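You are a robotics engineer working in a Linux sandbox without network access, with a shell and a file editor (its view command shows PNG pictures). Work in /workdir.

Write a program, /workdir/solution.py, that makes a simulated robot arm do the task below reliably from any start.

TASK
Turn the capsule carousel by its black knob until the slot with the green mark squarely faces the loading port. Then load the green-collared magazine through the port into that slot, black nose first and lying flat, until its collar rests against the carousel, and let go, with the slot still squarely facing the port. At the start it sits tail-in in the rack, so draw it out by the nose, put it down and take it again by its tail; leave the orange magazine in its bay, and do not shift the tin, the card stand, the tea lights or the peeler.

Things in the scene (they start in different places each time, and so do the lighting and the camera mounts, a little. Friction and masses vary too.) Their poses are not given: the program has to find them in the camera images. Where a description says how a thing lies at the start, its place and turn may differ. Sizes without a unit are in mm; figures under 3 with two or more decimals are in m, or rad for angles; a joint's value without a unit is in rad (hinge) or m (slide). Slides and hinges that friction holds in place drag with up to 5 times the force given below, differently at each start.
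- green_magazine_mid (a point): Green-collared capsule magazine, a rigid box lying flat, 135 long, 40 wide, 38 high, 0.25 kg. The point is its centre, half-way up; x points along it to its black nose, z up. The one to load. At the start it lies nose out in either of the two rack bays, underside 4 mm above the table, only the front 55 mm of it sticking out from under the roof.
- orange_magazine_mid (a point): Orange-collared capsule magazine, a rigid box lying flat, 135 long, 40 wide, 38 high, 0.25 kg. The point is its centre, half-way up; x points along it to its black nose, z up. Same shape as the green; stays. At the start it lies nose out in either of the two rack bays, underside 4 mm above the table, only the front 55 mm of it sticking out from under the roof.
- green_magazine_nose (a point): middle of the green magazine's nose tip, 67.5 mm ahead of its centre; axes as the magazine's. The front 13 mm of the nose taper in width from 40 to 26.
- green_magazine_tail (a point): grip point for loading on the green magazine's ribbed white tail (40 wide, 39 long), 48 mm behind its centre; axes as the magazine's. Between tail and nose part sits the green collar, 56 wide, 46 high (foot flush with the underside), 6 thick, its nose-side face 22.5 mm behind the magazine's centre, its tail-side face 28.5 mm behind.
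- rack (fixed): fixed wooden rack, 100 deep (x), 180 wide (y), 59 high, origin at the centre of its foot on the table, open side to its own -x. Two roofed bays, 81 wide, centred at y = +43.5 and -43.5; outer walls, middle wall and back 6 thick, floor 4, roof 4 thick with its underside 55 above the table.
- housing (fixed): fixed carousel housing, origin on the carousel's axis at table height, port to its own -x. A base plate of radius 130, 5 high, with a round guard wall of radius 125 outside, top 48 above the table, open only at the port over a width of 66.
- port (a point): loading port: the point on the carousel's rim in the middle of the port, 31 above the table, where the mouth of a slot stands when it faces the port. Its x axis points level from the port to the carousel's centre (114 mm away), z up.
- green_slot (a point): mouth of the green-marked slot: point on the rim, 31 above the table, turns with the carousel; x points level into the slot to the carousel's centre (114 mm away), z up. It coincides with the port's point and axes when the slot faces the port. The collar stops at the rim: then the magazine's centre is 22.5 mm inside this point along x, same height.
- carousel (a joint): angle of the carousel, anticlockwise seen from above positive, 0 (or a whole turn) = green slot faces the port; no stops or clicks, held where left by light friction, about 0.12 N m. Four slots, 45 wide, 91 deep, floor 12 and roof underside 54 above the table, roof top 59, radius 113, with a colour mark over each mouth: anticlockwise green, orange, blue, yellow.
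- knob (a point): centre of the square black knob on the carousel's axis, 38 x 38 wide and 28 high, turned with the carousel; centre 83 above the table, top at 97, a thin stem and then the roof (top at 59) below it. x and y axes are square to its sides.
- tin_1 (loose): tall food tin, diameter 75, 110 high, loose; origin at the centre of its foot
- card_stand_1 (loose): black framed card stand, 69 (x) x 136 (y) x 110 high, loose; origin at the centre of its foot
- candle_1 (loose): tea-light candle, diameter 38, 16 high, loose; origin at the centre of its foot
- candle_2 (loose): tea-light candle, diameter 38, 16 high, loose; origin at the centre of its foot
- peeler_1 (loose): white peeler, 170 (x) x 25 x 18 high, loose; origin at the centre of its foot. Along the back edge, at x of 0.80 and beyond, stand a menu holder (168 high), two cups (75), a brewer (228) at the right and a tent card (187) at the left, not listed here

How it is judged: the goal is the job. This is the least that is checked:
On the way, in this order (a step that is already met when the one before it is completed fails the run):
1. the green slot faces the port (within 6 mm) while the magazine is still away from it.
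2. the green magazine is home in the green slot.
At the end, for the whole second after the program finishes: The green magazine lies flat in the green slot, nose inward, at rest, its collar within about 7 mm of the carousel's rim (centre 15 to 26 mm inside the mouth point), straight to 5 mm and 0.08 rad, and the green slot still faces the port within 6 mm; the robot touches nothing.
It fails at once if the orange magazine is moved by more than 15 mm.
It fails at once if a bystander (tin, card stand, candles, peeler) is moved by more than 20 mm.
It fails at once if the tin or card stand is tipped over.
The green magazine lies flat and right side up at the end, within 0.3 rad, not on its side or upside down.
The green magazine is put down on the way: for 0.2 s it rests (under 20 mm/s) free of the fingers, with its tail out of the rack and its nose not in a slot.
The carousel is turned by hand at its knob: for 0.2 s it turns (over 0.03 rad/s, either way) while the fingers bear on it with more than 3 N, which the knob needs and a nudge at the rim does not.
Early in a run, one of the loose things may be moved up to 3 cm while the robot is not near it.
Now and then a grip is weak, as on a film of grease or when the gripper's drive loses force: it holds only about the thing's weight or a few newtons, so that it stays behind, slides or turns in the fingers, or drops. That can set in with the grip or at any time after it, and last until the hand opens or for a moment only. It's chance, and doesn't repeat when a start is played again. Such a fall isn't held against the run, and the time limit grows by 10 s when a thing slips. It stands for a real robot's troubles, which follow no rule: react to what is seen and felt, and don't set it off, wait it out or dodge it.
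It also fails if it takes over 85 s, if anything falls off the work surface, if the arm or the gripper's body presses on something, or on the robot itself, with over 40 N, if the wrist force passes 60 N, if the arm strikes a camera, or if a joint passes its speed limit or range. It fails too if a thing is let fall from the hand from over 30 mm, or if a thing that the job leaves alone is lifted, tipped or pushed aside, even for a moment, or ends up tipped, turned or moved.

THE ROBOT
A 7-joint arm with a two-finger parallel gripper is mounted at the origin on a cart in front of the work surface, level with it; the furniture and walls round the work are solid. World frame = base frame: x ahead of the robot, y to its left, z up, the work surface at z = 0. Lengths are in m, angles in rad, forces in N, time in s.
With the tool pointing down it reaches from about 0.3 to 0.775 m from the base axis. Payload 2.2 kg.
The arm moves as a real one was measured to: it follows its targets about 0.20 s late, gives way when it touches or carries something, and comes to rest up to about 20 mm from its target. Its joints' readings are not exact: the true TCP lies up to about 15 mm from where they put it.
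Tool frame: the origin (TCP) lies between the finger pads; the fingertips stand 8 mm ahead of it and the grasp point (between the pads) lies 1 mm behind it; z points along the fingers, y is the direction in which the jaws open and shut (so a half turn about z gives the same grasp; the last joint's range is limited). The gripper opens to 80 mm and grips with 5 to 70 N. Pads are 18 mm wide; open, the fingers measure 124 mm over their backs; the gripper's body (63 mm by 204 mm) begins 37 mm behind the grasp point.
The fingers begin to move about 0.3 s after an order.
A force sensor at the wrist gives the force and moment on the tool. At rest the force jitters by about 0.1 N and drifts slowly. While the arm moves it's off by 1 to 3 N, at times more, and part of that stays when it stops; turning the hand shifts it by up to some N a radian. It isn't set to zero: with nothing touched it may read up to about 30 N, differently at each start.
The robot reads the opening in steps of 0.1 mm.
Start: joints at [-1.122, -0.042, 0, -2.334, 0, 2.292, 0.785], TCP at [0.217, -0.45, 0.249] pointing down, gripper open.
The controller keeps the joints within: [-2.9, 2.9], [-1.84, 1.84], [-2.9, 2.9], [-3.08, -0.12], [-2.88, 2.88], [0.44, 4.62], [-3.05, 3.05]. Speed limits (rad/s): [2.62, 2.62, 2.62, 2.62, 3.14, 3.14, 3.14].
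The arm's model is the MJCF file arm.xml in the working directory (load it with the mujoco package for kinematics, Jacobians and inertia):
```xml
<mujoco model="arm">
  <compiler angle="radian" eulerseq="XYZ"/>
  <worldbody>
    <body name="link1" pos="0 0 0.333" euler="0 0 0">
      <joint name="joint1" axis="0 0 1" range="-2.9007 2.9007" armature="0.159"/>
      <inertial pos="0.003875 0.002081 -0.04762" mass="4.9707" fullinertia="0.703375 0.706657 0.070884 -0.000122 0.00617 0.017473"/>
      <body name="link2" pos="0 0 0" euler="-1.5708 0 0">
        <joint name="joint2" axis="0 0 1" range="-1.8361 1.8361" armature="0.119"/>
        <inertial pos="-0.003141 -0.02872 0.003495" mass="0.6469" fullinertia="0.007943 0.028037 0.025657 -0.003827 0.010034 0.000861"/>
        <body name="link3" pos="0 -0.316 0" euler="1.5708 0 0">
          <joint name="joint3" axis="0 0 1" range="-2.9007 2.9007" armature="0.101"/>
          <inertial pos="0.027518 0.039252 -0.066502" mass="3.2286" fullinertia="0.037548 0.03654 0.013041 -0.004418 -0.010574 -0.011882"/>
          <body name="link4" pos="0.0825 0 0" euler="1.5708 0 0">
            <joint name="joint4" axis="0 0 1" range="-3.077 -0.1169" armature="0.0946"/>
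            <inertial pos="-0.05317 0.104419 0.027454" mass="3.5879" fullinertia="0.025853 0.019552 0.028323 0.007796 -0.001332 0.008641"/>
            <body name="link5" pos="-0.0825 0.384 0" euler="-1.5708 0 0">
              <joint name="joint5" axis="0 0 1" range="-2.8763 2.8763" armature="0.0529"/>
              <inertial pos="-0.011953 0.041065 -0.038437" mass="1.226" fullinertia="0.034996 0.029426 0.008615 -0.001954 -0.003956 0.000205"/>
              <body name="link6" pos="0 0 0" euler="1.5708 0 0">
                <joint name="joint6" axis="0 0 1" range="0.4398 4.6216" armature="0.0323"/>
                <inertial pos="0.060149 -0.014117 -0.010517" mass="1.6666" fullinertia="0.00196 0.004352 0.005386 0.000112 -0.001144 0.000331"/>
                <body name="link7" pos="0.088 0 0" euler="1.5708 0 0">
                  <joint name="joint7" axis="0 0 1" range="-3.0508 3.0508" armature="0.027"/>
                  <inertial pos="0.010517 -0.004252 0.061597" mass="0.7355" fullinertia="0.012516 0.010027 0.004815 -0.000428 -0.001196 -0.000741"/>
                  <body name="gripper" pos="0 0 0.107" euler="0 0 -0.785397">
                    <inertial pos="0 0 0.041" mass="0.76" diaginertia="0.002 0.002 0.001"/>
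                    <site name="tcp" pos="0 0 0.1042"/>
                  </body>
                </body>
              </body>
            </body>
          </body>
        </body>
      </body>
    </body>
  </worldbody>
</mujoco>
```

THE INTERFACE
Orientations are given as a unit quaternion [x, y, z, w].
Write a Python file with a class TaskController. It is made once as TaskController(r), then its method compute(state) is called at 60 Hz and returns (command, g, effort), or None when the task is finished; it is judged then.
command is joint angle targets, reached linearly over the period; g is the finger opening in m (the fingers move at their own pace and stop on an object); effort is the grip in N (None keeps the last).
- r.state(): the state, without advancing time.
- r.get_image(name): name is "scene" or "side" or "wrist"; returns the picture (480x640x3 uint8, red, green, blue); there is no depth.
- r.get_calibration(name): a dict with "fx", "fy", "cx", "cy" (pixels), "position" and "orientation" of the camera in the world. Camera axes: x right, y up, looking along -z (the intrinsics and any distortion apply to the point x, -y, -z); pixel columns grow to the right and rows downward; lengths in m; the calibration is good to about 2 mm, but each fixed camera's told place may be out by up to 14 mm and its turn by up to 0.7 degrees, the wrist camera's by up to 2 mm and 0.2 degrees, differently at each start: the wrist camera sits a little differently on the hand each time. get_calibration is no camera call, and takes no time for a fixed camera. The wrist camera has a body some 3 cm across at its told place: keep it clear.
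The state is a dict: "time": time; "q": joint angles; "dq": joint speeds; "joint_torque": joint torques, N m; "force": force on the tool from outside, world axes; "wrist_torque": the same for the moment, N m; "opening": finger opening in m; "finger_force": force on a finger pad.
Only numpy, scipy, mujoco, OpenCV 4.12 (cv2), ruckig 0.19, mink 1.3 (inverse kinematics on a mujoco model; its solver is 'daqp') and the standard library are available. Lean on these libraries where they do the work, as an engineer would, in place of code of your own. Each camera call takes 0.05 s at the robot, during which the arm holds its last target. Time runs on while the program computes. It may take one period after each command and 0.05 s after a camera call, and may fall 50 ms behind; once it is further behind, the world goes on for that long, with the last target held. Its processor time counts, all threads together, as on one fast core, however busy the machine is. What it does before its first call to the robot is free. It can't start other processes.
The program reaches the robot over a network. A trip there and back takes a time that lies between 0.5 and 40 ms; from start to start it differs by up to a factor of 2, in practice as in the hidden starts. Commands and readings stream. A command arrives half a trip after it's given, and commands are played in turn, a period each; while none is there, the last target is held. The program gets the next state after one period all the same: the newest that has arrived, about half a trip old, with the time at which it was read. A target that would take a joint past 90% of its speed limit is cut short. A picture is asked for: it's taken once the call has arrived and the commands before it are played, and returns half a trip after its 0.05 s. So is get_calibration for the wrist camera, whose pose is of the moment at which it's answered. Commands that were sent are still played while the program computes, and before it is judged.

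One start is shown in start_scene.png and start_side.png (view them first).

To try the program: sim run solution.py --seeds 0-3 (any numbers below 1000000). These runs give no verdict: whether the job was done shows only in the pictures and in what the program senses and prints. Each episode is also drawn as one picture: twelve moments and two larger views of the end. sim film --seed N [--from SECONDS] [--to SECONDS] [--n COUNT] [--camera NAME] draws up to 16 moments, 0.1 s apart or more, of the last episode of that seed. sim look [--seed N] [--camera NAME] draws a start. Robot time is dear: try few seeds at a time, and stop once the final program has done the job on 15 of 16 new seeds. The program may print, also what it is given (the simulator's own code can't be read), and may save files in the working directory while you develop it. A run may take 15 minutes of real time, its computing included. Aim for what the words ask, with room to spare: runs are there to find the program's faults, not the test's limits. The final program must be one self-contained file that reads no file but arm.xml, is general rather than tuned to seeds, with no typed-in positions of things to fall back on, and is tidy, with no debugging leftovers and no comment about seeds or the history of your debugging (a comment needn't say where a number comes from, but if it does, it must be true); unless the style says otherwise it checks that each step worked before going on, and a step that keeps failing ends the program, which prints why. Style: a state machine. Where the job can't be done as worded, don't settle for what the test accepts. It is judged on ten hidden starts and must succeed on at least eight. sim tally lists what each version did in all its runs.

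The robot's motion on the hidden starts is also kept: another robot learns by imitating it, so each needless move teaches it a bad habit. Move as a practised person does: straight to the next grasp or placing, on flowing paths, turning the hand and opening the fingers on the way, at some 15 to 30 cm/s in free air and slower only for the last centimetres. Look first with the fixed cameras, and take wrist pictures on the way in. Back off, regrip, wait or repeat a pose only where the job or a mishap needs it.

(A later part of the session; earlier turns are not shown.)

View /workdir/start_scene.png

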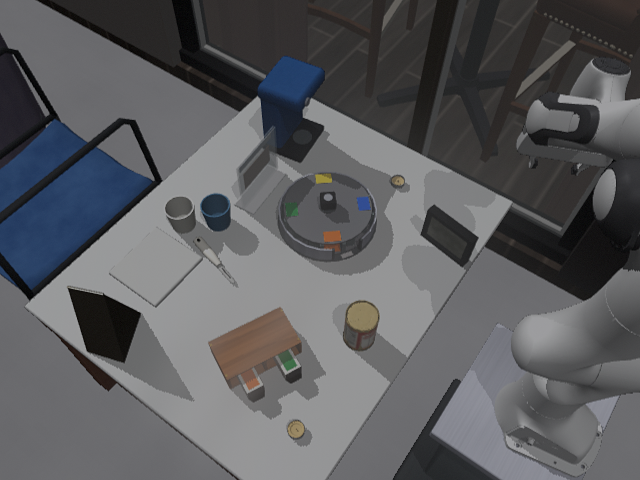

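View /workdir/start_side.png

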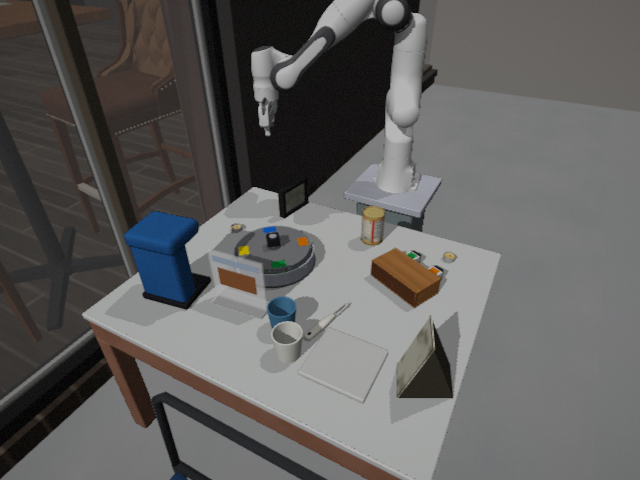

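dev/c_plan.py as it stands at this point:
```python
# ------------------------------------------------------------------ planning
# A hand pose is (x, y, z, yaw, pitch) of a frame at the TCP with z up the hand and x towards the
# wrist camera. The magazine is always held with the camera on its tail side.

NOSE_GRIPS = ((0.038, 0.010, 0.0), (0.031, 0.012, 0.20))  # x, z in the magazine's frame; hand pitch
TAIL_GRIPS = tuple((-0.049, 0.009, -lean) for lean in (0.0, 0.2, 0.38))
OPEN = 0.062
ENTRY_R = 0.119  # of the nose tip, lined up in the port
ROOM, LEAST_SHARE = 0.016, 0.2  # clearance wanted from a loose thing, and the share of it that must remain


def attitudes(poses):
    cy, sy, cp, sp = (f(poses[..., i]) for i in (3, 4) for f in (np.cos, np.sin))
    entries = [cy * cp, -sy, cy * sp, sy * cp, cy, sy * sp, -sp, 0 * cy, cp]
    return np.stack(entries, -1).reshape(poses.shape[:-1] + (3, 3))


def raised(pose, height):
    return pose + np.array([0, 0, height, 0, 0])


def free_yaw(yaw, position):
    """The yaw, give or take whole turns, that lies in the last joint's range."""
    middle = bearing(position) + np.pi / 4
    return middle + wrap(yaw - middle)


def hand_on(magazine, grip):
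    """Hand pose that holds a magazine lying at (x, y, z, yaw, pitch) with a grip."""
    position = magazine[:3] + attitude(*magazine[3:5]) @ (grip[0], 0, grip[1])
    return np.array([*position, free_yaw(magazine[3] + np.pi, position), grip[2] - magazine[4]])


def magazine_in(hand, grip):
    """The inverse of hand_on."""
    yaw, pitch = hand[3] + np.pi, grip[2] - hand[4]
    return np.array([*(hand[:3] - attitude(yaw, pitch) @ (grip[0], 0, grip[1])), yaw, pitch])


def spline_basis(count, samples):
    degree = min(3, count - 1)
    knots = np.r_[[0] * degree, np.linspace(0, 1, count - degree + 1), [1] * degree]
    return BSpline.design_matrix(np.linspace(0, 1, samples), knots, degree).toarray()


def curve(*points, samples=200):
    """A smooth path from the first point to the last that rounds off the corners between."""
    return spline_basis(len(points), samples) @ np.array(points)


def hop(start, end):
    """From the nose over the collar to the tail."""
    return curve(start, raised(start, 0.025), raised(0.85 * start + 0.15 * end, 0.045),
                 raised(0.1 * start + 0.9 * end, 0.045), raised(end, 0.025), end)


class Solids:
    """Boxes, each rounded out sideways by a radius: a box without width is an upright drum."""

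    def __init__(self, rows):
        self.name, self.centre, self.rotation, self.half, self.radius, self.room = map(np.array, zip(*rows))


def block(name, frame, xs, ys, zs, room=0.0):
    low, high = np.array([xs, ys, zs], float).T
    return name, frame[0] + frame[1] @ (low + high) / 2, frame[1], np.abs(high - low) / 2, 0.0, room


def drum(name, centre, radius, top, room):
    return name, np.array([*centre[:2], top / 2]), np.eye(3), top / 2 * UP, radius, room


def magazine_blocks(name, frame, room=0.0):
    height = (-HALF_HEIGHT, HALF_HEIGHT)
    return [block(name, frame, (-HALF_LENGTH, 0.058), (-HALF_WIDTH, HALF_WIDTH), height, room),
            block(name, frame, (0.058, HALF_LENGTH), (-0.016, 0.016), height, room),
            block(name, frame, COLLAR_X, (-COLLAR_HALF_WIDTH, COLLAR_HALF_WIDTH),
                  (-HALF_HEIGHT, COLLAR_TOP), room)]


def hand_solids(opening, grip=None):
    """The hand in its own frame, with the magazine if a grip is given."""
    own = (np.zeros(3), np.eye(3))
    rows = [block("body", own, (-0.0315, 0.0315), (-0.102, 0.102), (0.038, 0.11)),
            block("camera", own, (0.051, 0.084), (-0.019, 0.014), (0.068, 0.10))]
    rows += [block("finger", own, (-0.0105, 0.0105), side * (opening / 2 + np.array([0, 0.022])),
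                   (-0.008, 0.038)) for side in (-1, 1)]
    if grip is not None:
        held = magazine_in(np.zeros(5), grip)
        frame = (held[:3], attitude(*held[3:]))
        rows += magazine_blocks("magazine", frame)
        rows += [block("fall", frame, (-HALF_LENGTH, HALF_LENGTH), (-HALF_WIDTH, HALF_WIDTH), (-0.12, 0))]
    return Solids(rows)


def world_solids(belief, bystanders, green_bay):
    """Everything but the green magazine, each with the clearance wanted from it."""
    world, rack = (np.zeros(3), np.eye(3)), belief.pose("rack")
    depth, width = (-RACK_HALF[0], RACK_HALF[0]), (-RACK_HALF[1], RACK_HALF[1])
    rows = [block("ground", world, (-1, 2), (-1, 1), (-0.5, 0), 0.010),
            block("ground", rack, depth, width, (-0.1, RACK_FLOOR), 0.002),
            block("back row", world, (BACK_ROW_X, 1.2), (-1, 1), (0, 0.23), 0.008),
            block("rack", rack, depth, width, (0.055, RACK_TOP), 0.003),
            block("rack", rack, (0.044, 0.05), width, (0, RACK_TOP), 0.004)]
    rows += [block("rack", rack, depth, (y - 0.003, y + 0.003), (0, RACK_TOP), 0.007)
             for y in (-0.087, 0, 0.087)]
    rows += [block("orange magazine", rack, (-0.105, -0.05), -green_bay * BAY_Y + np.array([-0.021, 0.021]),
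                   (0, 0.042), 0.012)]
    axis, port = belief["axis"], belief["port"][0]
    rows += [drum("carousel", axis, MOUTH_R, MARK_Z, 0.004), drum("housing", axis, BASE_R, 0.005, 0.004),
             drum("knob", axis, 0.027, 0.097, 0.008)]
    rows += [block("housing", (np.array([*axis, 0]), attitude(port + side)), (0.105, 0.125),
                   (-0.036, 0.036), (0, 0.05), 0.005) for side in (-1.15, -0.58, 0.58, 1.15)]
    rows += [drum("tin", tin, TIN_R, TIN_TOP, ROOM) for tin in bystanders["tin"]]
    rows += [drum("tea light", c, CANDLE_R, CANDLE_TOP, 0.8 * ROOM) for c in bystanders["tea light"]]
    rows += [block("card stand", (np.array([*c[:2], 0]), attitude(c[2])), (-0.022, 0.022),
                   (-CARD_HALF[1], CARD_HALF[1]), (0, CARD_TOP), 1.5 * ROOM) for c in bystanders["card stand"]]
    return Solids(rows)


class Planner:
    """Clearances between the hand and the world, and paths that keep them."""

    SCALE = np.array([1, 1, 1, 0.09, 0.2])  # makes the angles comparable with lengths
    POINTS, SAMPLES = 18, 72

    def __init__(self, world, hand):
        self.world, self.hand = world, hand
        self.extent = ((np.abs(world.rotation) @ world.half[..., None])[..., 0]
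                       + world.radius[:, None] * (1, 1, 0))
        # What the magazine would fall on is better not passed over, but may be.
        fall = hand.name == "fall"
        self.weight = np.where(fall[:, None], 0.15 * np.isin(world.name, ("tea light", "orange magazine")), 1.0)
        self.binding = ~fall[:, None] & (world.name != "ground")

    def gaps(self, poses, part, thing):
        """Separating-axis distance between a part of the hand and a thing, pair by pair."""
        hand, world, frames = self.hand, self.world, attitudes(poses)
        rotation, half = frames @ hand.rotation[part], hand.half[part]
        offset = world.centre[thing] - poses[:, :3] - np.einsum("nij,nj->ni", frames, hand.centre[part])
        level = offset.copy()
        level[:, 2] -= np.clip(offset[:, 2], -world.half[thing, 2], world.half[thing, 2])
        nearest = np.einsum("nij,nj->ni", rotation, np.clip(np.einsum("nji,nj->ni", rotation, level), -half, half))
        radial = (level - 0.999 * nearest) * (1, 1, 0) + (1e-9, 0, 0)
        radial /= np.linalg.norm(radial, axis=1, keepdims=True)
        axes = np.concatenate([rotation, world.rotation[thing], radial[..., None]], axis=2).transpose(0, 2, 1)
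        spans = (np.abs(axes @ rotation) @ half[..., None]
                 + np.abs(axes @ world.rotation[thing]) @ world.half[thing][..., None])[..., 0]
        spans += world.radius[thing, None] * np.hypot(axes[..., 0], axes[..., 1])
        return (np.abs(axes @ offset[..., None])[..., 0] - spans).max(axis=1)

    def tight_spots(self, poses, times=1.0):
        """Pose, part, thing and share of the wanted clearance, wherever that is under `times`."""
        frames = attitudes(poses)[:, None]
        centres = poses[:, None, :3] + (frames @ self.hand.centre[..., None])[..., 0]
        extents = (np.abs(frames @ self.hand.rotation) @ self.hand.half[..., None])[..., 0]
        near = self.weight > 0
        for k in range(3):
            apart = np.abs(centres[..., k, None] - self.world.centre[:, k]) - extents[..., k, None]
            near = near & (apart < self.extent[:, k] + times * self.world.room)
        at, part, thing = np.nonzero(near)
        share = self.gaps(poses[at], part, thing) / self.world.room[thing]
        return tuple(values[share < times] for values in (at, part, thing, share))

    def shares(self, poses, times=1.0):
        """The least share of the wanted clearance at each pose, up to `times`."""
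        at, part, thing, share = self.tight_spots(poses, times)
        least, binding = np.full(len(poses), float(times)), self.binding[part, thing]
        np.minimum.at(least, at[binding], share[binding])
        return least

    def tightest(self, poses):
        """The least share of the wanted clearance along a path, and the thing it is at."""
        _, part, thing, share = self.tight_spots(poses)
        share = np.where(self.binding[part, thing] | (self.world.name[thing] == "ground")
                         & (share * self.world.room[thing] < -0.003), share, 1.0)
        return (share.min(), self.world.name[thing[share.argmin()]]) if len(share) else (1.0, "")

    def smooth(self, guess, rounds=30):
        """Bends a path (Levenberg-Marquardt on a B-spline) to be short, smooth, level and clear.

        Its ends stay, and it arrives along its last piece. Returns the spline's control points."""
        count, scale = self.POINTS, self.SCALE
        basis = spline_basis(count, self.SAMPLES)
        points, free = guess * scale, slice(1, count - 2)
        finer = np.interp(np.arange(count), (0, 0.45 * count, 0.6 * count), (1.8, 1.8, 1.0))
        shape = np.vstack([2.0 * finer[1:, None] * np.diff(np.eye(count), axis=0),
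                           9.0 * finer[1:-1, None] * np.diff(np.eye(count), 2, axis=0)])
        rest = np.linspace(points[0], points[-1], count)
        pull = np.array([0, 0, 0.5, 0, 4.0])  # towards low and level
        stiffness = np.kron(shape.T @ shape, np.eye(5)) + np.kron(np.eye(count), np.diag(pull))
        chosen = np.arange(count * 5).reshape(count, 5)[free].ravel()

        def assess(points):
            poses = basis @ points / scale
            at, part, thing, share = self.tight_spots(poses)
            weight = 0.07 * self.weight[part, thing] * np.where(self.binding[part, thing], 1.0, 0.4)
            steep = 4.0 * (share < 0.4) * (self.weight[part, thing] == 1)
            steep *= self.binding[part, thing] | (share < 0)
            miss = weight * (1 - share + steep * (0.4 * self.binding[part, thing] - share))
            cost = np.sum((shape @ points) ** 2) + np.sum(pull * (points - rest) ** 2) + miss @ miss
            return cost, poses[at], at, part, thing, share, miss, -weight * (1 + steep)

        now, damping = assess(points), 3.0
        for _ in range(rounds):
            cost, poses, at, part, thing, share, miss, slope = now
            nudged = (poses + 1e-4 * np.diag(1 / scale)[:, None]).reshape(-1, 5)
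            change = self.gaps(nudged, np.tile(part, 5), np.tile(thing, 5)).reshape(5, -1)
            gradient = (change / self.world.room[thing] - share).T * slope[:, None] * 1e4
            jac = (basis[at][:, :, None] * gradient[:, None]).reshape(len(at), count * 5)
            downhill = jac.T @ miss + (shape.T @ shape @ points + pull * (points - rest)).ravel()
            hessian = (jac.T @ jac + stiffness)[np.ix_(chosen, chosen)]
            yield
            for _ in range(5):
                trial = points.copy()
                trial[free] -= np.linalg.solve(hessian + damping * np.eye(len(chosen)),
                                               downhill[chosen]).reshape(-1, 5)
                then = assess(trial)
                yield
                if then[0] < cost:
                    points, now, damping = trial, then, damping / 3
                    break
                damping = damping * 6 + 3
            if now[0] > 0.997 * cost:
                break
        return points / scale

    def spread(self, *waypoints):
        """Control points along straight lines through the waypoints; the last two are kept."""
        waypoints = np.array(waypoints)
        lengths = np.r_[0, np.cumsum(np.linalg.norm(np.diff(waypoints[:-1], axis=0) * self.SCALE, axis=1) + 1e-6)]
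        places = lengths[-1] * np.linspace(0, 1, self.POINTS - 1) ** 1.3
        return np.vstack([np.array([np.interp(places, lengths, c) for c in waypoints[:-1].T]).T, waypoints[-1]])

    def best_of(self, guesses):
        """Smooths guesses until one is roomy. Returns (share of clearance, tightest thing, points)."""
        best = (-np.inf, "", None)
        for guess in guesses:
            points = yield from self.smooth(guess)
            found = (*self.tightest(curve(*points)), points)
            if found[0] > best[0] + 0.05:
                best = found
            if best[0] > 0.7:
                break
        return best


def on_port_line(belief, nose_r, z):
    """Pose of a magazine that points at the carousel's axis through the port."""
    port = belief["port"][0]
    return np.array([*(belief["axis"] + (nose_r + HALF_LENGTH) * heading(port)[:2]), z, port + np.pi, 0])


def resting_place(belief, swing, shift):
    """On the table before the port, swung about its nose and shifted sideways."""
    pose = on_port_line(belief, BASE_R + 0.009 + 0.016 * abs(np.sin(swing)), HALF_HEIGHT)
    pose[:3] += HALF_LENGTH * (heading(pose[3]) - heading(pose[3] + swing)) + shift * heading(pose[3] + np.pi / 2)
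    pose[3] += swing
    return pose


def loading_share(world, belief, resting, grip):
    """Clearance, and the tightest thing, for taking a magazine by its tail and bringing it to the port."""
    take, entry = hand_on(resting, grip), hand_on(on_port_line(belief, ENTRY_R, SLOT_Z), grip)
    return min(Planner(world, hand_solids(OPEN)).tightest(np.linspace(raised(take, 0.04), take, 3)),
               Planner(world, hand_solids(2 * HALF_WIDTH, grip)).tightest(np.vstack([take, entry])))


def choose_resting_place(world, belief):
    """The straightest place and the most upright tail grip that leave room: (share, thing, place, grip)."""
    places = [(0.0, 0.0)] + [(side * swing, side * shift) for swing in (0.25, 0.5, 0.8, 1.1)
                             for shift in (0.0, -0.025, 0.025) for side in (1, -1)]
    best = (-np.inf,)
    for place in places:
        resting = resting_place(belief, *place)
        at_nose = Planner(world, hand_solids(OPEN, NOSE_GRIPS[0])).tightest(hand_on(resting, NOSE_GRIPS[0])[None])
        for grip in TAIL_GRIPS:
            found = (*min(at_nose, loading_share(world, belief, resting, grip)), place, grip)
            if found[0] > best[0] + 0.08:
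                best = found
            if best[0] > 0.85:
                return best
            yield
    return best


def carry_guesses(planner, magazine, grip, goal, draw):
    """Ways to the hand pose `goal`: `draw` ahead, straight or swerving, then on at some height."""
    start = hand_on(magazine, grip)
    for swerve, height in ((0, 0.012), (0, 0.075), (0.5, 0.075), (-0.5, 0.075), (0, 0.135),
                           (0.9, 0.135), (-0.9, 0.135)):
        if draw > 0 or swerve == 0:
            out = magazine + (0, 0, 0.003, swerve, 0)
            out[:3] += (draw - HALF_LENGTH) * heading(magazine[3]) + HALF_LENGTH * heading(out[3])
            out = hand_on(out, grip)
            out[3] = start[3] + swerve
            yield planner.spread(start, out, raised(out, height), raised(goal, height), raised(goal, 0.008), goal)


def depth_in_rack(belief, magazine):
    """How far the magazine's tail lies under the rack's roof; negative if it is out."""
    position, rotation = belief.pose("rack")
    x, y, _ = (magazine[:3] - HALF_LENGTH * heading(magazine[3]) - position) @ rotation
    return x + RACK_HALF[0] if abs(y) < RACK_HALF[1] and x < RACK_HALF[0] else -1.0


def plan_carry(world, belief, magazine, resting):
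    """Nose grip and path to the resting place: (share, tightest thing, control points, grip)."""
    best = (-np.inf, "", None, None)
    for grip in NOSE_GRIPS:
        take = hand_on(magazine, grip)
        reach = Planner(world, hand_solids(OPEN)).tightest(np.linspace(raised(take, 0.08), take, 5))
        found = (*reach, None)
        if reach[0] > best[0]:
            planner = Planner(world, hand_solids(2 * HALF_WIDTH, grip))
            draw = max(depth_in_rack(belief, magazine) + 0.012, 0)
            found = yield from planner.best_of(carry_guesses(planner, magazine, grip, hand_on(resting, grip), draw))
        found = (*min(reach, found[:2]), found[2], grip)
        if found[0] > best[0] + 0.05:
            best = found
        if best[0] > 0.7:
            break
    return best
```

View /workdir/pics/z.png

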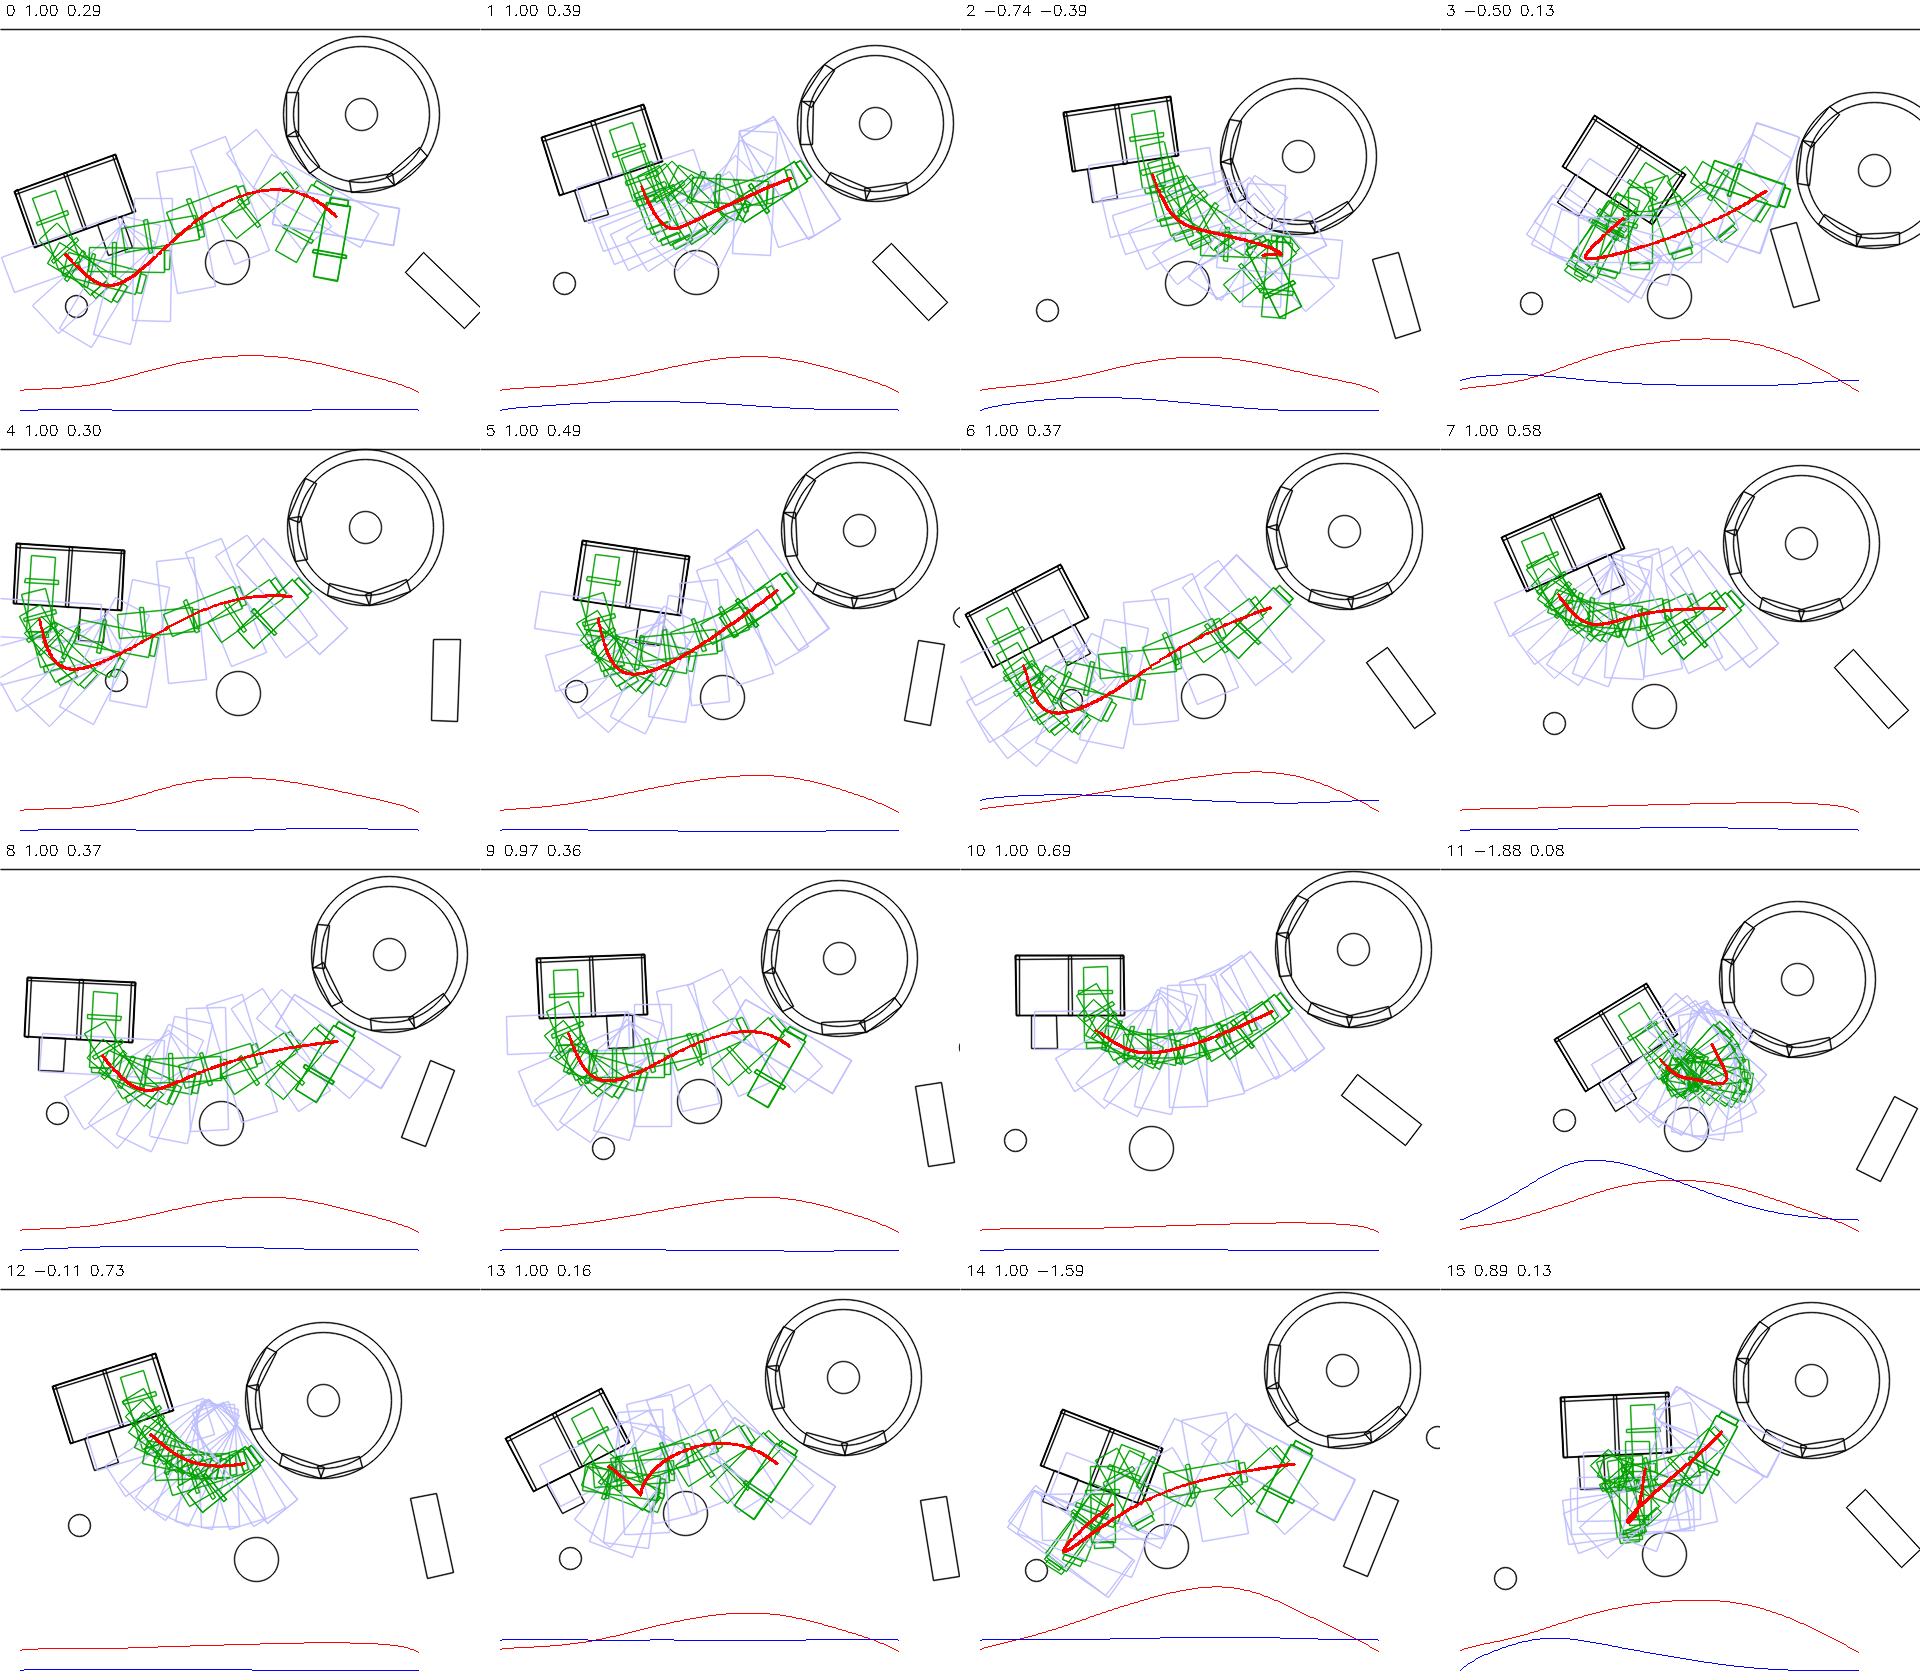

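```bash
cd /workdir/dev; python - <<'E'
s=open('c_plan.py').read()
s=s.replace("def smooth(self, guess, rounds=30):","def smooth(self, guess, firmness, rounds=30):").replace("weight = 0.07 * self.weight[part, thing] * np.where(self.binding[part, thing], 1.0, 0.4)","weight = self.weight[part, thing] * np.where(self.binding[part, thing], firmness, 0.05)")
s=s.replace("            points = yield from self.smooth(guess)\n","            points = yield from self.smooth(guess, 0.07)\n            points = yield from self.smooth(points, 0.35)\n").replace("0.997 * cost","0.999 * cost").replace("0.15 * np.isin","0.25 * np.isin").replace("18, 72","18, 100").replace("> 0.7:","> 0.65:")
open('c_plan.py','w').write(s)
E
python tp.py | awk '{print}' | cut -c1-130
```

```text
0 rest 1.00  (0.25, -0.025) -0.20 | carry 0.67 tin 0.00 z 0.142 pitch [-0.082  0.042]  t 0.01 0.20 
1 rest 1.00  (0.0, 0.0) -0.00 | carry 0.81 tin 0.00 z 0.065 pitch [-0.     0.064]  t 0.00 0.05 
2 rest -0.74 tin (1.1, -0.025) -0.38 | carry -0.39 tin 0.00 z 0.099 pitch [-0.     0.145]  t 0.05 0.49 FAIL
3 rest -0.50 card stand (-0.8, 0.025) -0.00 | carry 0.17 card stand 0.20 z 0.087 pitch [0.2   0.235]  t 0.05 0.70 FAIL
4 rest 1.00  (0.0, 0.0) -0.38 | carry 0.81 rack 0.00 z 0.061 pitch [-0.007  0.006]  t 0.01 0.05 
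5 rest 1.00 rack (0.0, 0.0) -0.00 | carry 0.85 rack 0.00 z 0.066 pitch [-0.014  0.003]  t 0.00 0.11 
6 rest 1.00  (0.0, 0.0) -0.38 | carry 0.80 rack 0.00 z 0.067 pitch [-0.01   0.082]  t 0.00 0.04 
7 rest 1.00  (0.0, 0.0) -0.38 | carry 0.86 rack 0.00 z 0.065 pitch [-0.001  0.032]  t 0.00 0.08 
8 rest 1.00  (0.0, 0.0) -0.00 | carry 0.82 orange magazine 0.00 z 0.065 pitch [-0.     0.057]  t 0.00 0.04 
9 rest 0.97 tin (0.0, 0.0) -0.38 | carry 0.85 rack 0.00 z 0.064 pitch [-0.012  0.007]  t 0.00 0.04 
10 rest 1.00  (0.0, 0.0) -0.00 | carry 0.91 rack 0.00 z 0.019 pitch [-0.     0.019]  t 0.00 0.03 
11 rest -1.88 rack (0.25, 0.0) -0.00 | carry 0.36 tin 0.00 z 0.097 pitch [-0.033  0.644]  t 0.05 0.75 FAIL
12 rest -0.11 tin (0.0, 0.0) -0.00 | carry 0.91 rack 0.00 z 0.018 pitch [-0.001  0.005]  t 0.06 0.03 FAIL
13 rest 1.00  (0.25, -0.025) -0.38 | carry 0.48 rack 0.20 z 0.083 pitch [0.174 0.421]  t 0.01 0.74 
14 rest 1.00  (0.0, 0.0) -0.00 | carry -1.59 tin 0.20 z 0.128 pitch [0.085 0.234]  t 0.00 0.57 FAIL
15 rest 0.89 rack (0.5, 0.025) -0.00 | carry 0.60 rack 0.00 z 0.089 pitch [-0.     0.506]  t 0.03 0.32 
16 rest 1.00  (0.0, 0.0) -0.00 | carry -0.07 rack 0.20 z 0.087 pitch [0.184 0.311]  t 0.00 0.65 FAIL
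17 rest 1.00  (0.0, 0.0) -0.00 | carry 0.91 orange magazine 0.00 z 0.018 pitch [-0.     0.005]  t 0.00 0.04 
18 rest 0.92 tin (0.0, 0.0) -0.38 | carry 0.87 tin 0.00 z 0.064 pitch [-0.008  0.009]  t 0.00 0.04 
19 rest 0.60 tin (0.8, 0.025) -0.38 | carry 0.86 rack 0.00 z 0.065 pitch [-0.001  0.015]  t 0.06 0.05 
20 rest 1.00  (0.0, 0.0) -0.38 | carry 0.67 rack 0.00 z 0.132 pitch [-0.013  0.023]  t 0.00 0.36 
21 rest 1.00  (-0.5, 0.025) -0.38 | carry 0.91 rack 0.00 z 0.018 pitch [-0.     0.016]  t 0.02 0.02 
22 rest 1.00  (-0.25, 0.025) -0.20 | carry 0.50 rack 0.20 z 0.083 pitch [0.2   0.325]  t 0.01 0.55 
23 rest 1.00  (0.0, 0.0) -0.20 | carry 0.86 rack 0.00 z 0.065 pitch [-0.003  0.023]  t 0.00 0.05 
24 rest 1.00 rack (0.0, 0.0) -0.00 | carry 0.66 rack 0.00 z 0.085 pitch [-0.03   0.001]  t 0.00 0.18 
25 rest 1.00  (0.0, 0.0) -0.00 | carry 0.53 rack 0.00 z 0.082 pitch [-0.035  0.235]  t 0.00 0.29 
26 rest 1.00  (0.0, 0.0) -0.20 | carry 0.90 tin 0.00 z 0.063 pitch [-0.015  0.004]  t 0.00 0.05 
27 rest 1.00  (0.0, 0.0) -0.00 | carry 0.78 tin 0.00 z 0.075 pitch [-0.     0.081]  t 0.00 0.05 
28 rest 1.00 rack (-0.5, -0.0) -0.00 | carry 0.84 tin 0.00 z 0.064 pitch [-0.     0.057]  t 0.02 0.05 
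29 rest 0.03 tin (0.25, 0.0) -0.38 | carry 0.66 rack 0.00 z 0.072 pitch [-0.    0.38]  t 0.06 0.20 FAIL
30 rest 1.00  (0.0, 0.0) -0.00 | carry 0.78 rack 0.00 z 0.076 pitch [-0.016  0.016]  t 0.00 0.13 
31 rest 1.00  (0.0, 0.0) -0.00 | carry 0.91 rack 0.00 z 0.018 pitch [-0.001  0.005]  t 0.00 0.02 
32 rest -1.88 tin (-0.25, -0.0) -0.00 | carry -0.37 tin 0.00 z 0.024 pitch [-0.066  0.003]  t 0.05 0.49 FAIL
33 rest 1.00  (0.0, 0.0) -0.00 | carry 0.72 rack 0.00 z 0.087 pitch [-0.028  0.038]  t 0.00 0.18 
34 rest 1.00  (0.0, 0.0) -0.00 | carry 0.81 rack 0.00 z 0.065 pitch [0.    0.129]  t 0.00 0.03 
35 rest -1.88 tin (-0.25, -0.0) -0.00 | carry -1.77 tin 0.00 z 0.080 pitch [-0.233  0.049]  t 0.05 0.45 FAIL
36 rest 1.00  (0.0, 0.0) -0.20 | carry 0.84 rack 0.00 z 0.072 pitch [-0.008  0.052]  t 0.00 0.06 
37 rest 1.00  (0.0, 0.0) -0.00 | carry 0.91 rack 0.00 z 0.062 pitch [-0.001  0.011]  t 0.00 0.02 
38 rest 1.00  (0.0, 0.0) -0.00 | carry 0.69 rack 0.00 z 0.076 pitch [-0.022  0.042]  t 0.00 0.10 
39 rest 1.00  (0.0, 0.0) -0.38 | carry 0.85 rack 0.00 z 0.068 pitch [-0.     0.089]  t 0.00 0.03 
40 rest 1.00  (-0.8, -0.0) -0.38 | carry 0.78 rack 0.00 z 0.093 pitch [-0.038  0.011]  t 0.03 0.16 
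41 rest 0.75 tin (0.5, -0.025) -0.20 | carry 0.81 rack 0.00 z 0.065 pitch [-0.   0.1]  t 0.05 0.03 
42 rest 0.12 card stand (0.0, 0.0) -0.00 | carry 0.12 card stand 0.00 z 0.089 pitch [-0.001  0.348]  t 0.05 0.63 FAIL
43 rest 1.00  (0.0, 0.0) -0.20 | carry 0.87 rack 0.00 z 0.063 pitch [-0.002  0.01 ]  t 0.00 0.06 
44 rest 0.87 card stand (-0.25, 0.025) -0.00 | carry 0.79 rack 0.00 z 0.067 pitch [-0.002  0.018]  t 0.01 0.04 
45 rest 0.58 tin (0.5, -0.025) -0.38 | carry 0.65 tin 0.00 z 0.137 pitch [-0.097  0.001]  t 0.06 0.08 
46 rest 0.65 card stand (0.0, 0.0) -0.00 | carry 0.75 card stand 0.00 z 0.066 pitch [-0.002  0.063]  t 0.05 0.04 
47 rest 0.98 tin (-0.8, -0.025) -0.20 | carry 0.84 tin 0.00 z 0.072 pitch [-0.009  0.003]  t 0.04 0.10 
48 rest 1.00  (0.8, 0.0) -0.38 | carry 0.73 rack 0.00 z 0.076 pitch [-0.006  0.128]  t 0.03 0.06 
49 rest 0.99 card stand (0.8, -0.025) -0.38 | carry 0.85 tin 0.00 z 0.064 pitch [-0.     0.101]  t 0.03 0.04 
50 rest 0.96 tin (0.0, 0.0) -0.00 | carry 0.82 rack 0.00 z 0.065 pitch [-0.001  0.023]  t 0.00 0.03 
51 rest 1.00 rack (0.0, 0.0) -0.00 | carry 0.81 rack 0.00 z 0.064 pitch [-0.014  0.005]  t 0.00 0.10 
52 rest 0.38 tin (-0.5, -0.0) -0.38 | carry 0.87 tin 0.00 z 0.064 pitch [-0.     0.006]  t 0.06 0.04 
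53 rest -1.30 tin (0.8, -0.025) -0.38 | carry -0.82 tin 0.00 z 0.097 pitch [-0.03   0.008]  t 0.06 0.60 FAIL
54 rest 1.00  (0.0, 0.0) -0.00 | carry 0.90 rack 0.00 z 0.018 pitch [-0.001  0.005]  t 0.00 0.02 
55 rest 1.00  (0.0, 0.0) -0.20 | carry 0.84 rack 0.00 z 0.066 pitch [-0.031  0.008]  t 0.00 0.05 
56 rest 0.97 tin (0.0, 0.0) -0.38 | carry 0.70 rack 0.00 z 0.085 pitch [-0.023  0.035]  t 0.00 0.09 
57 rest 0.33 card stand (-0.25, -0.0) -0.00 | carry 0.53 card stand 0.20 z 0.068 pitch [0.17  0.203]  t 0.06 0.50 
58 rest 0.72 tin (0.8, 0.0) -0.38 | carry 0.15 tin 0.20 z 0.138 pitch [0.176 1.052]  t 0.05 0.60 FAIL
59 rest 0.86 tin (-0.5, 0.025) -0.20 | carry 0.91 rack 0.00 z 0.018 pitch [-0.001  0.004]  t 0.02 0.02 
60 rest -0.08 tin (0.5, -0.025) -0.38 | carry 0.72 tin 0.00 z 0.076 pitch [-0.     0.086]  t 0.06 0.06 FAIL
61 rest 0.89 tin (-0.8, 0.025) -0.20 | carry 0.91 rack 0.00 z 0.018 pitch [-0.001  0.003]  t 0.04 0.02 
62 rest 1.00  (0.0, 0.0) -0.38 | carry 0.83 rack 0.00 z 0.068 pitch [-0.     0.072]  t 0.00 0.03 
63 rest 0.60 tin (-1.1, 0.025) -0.20 | carry 0.60 tin 0.00 z 0.101 pitch [-0.059  0.056]  t 0.05 0.37
```

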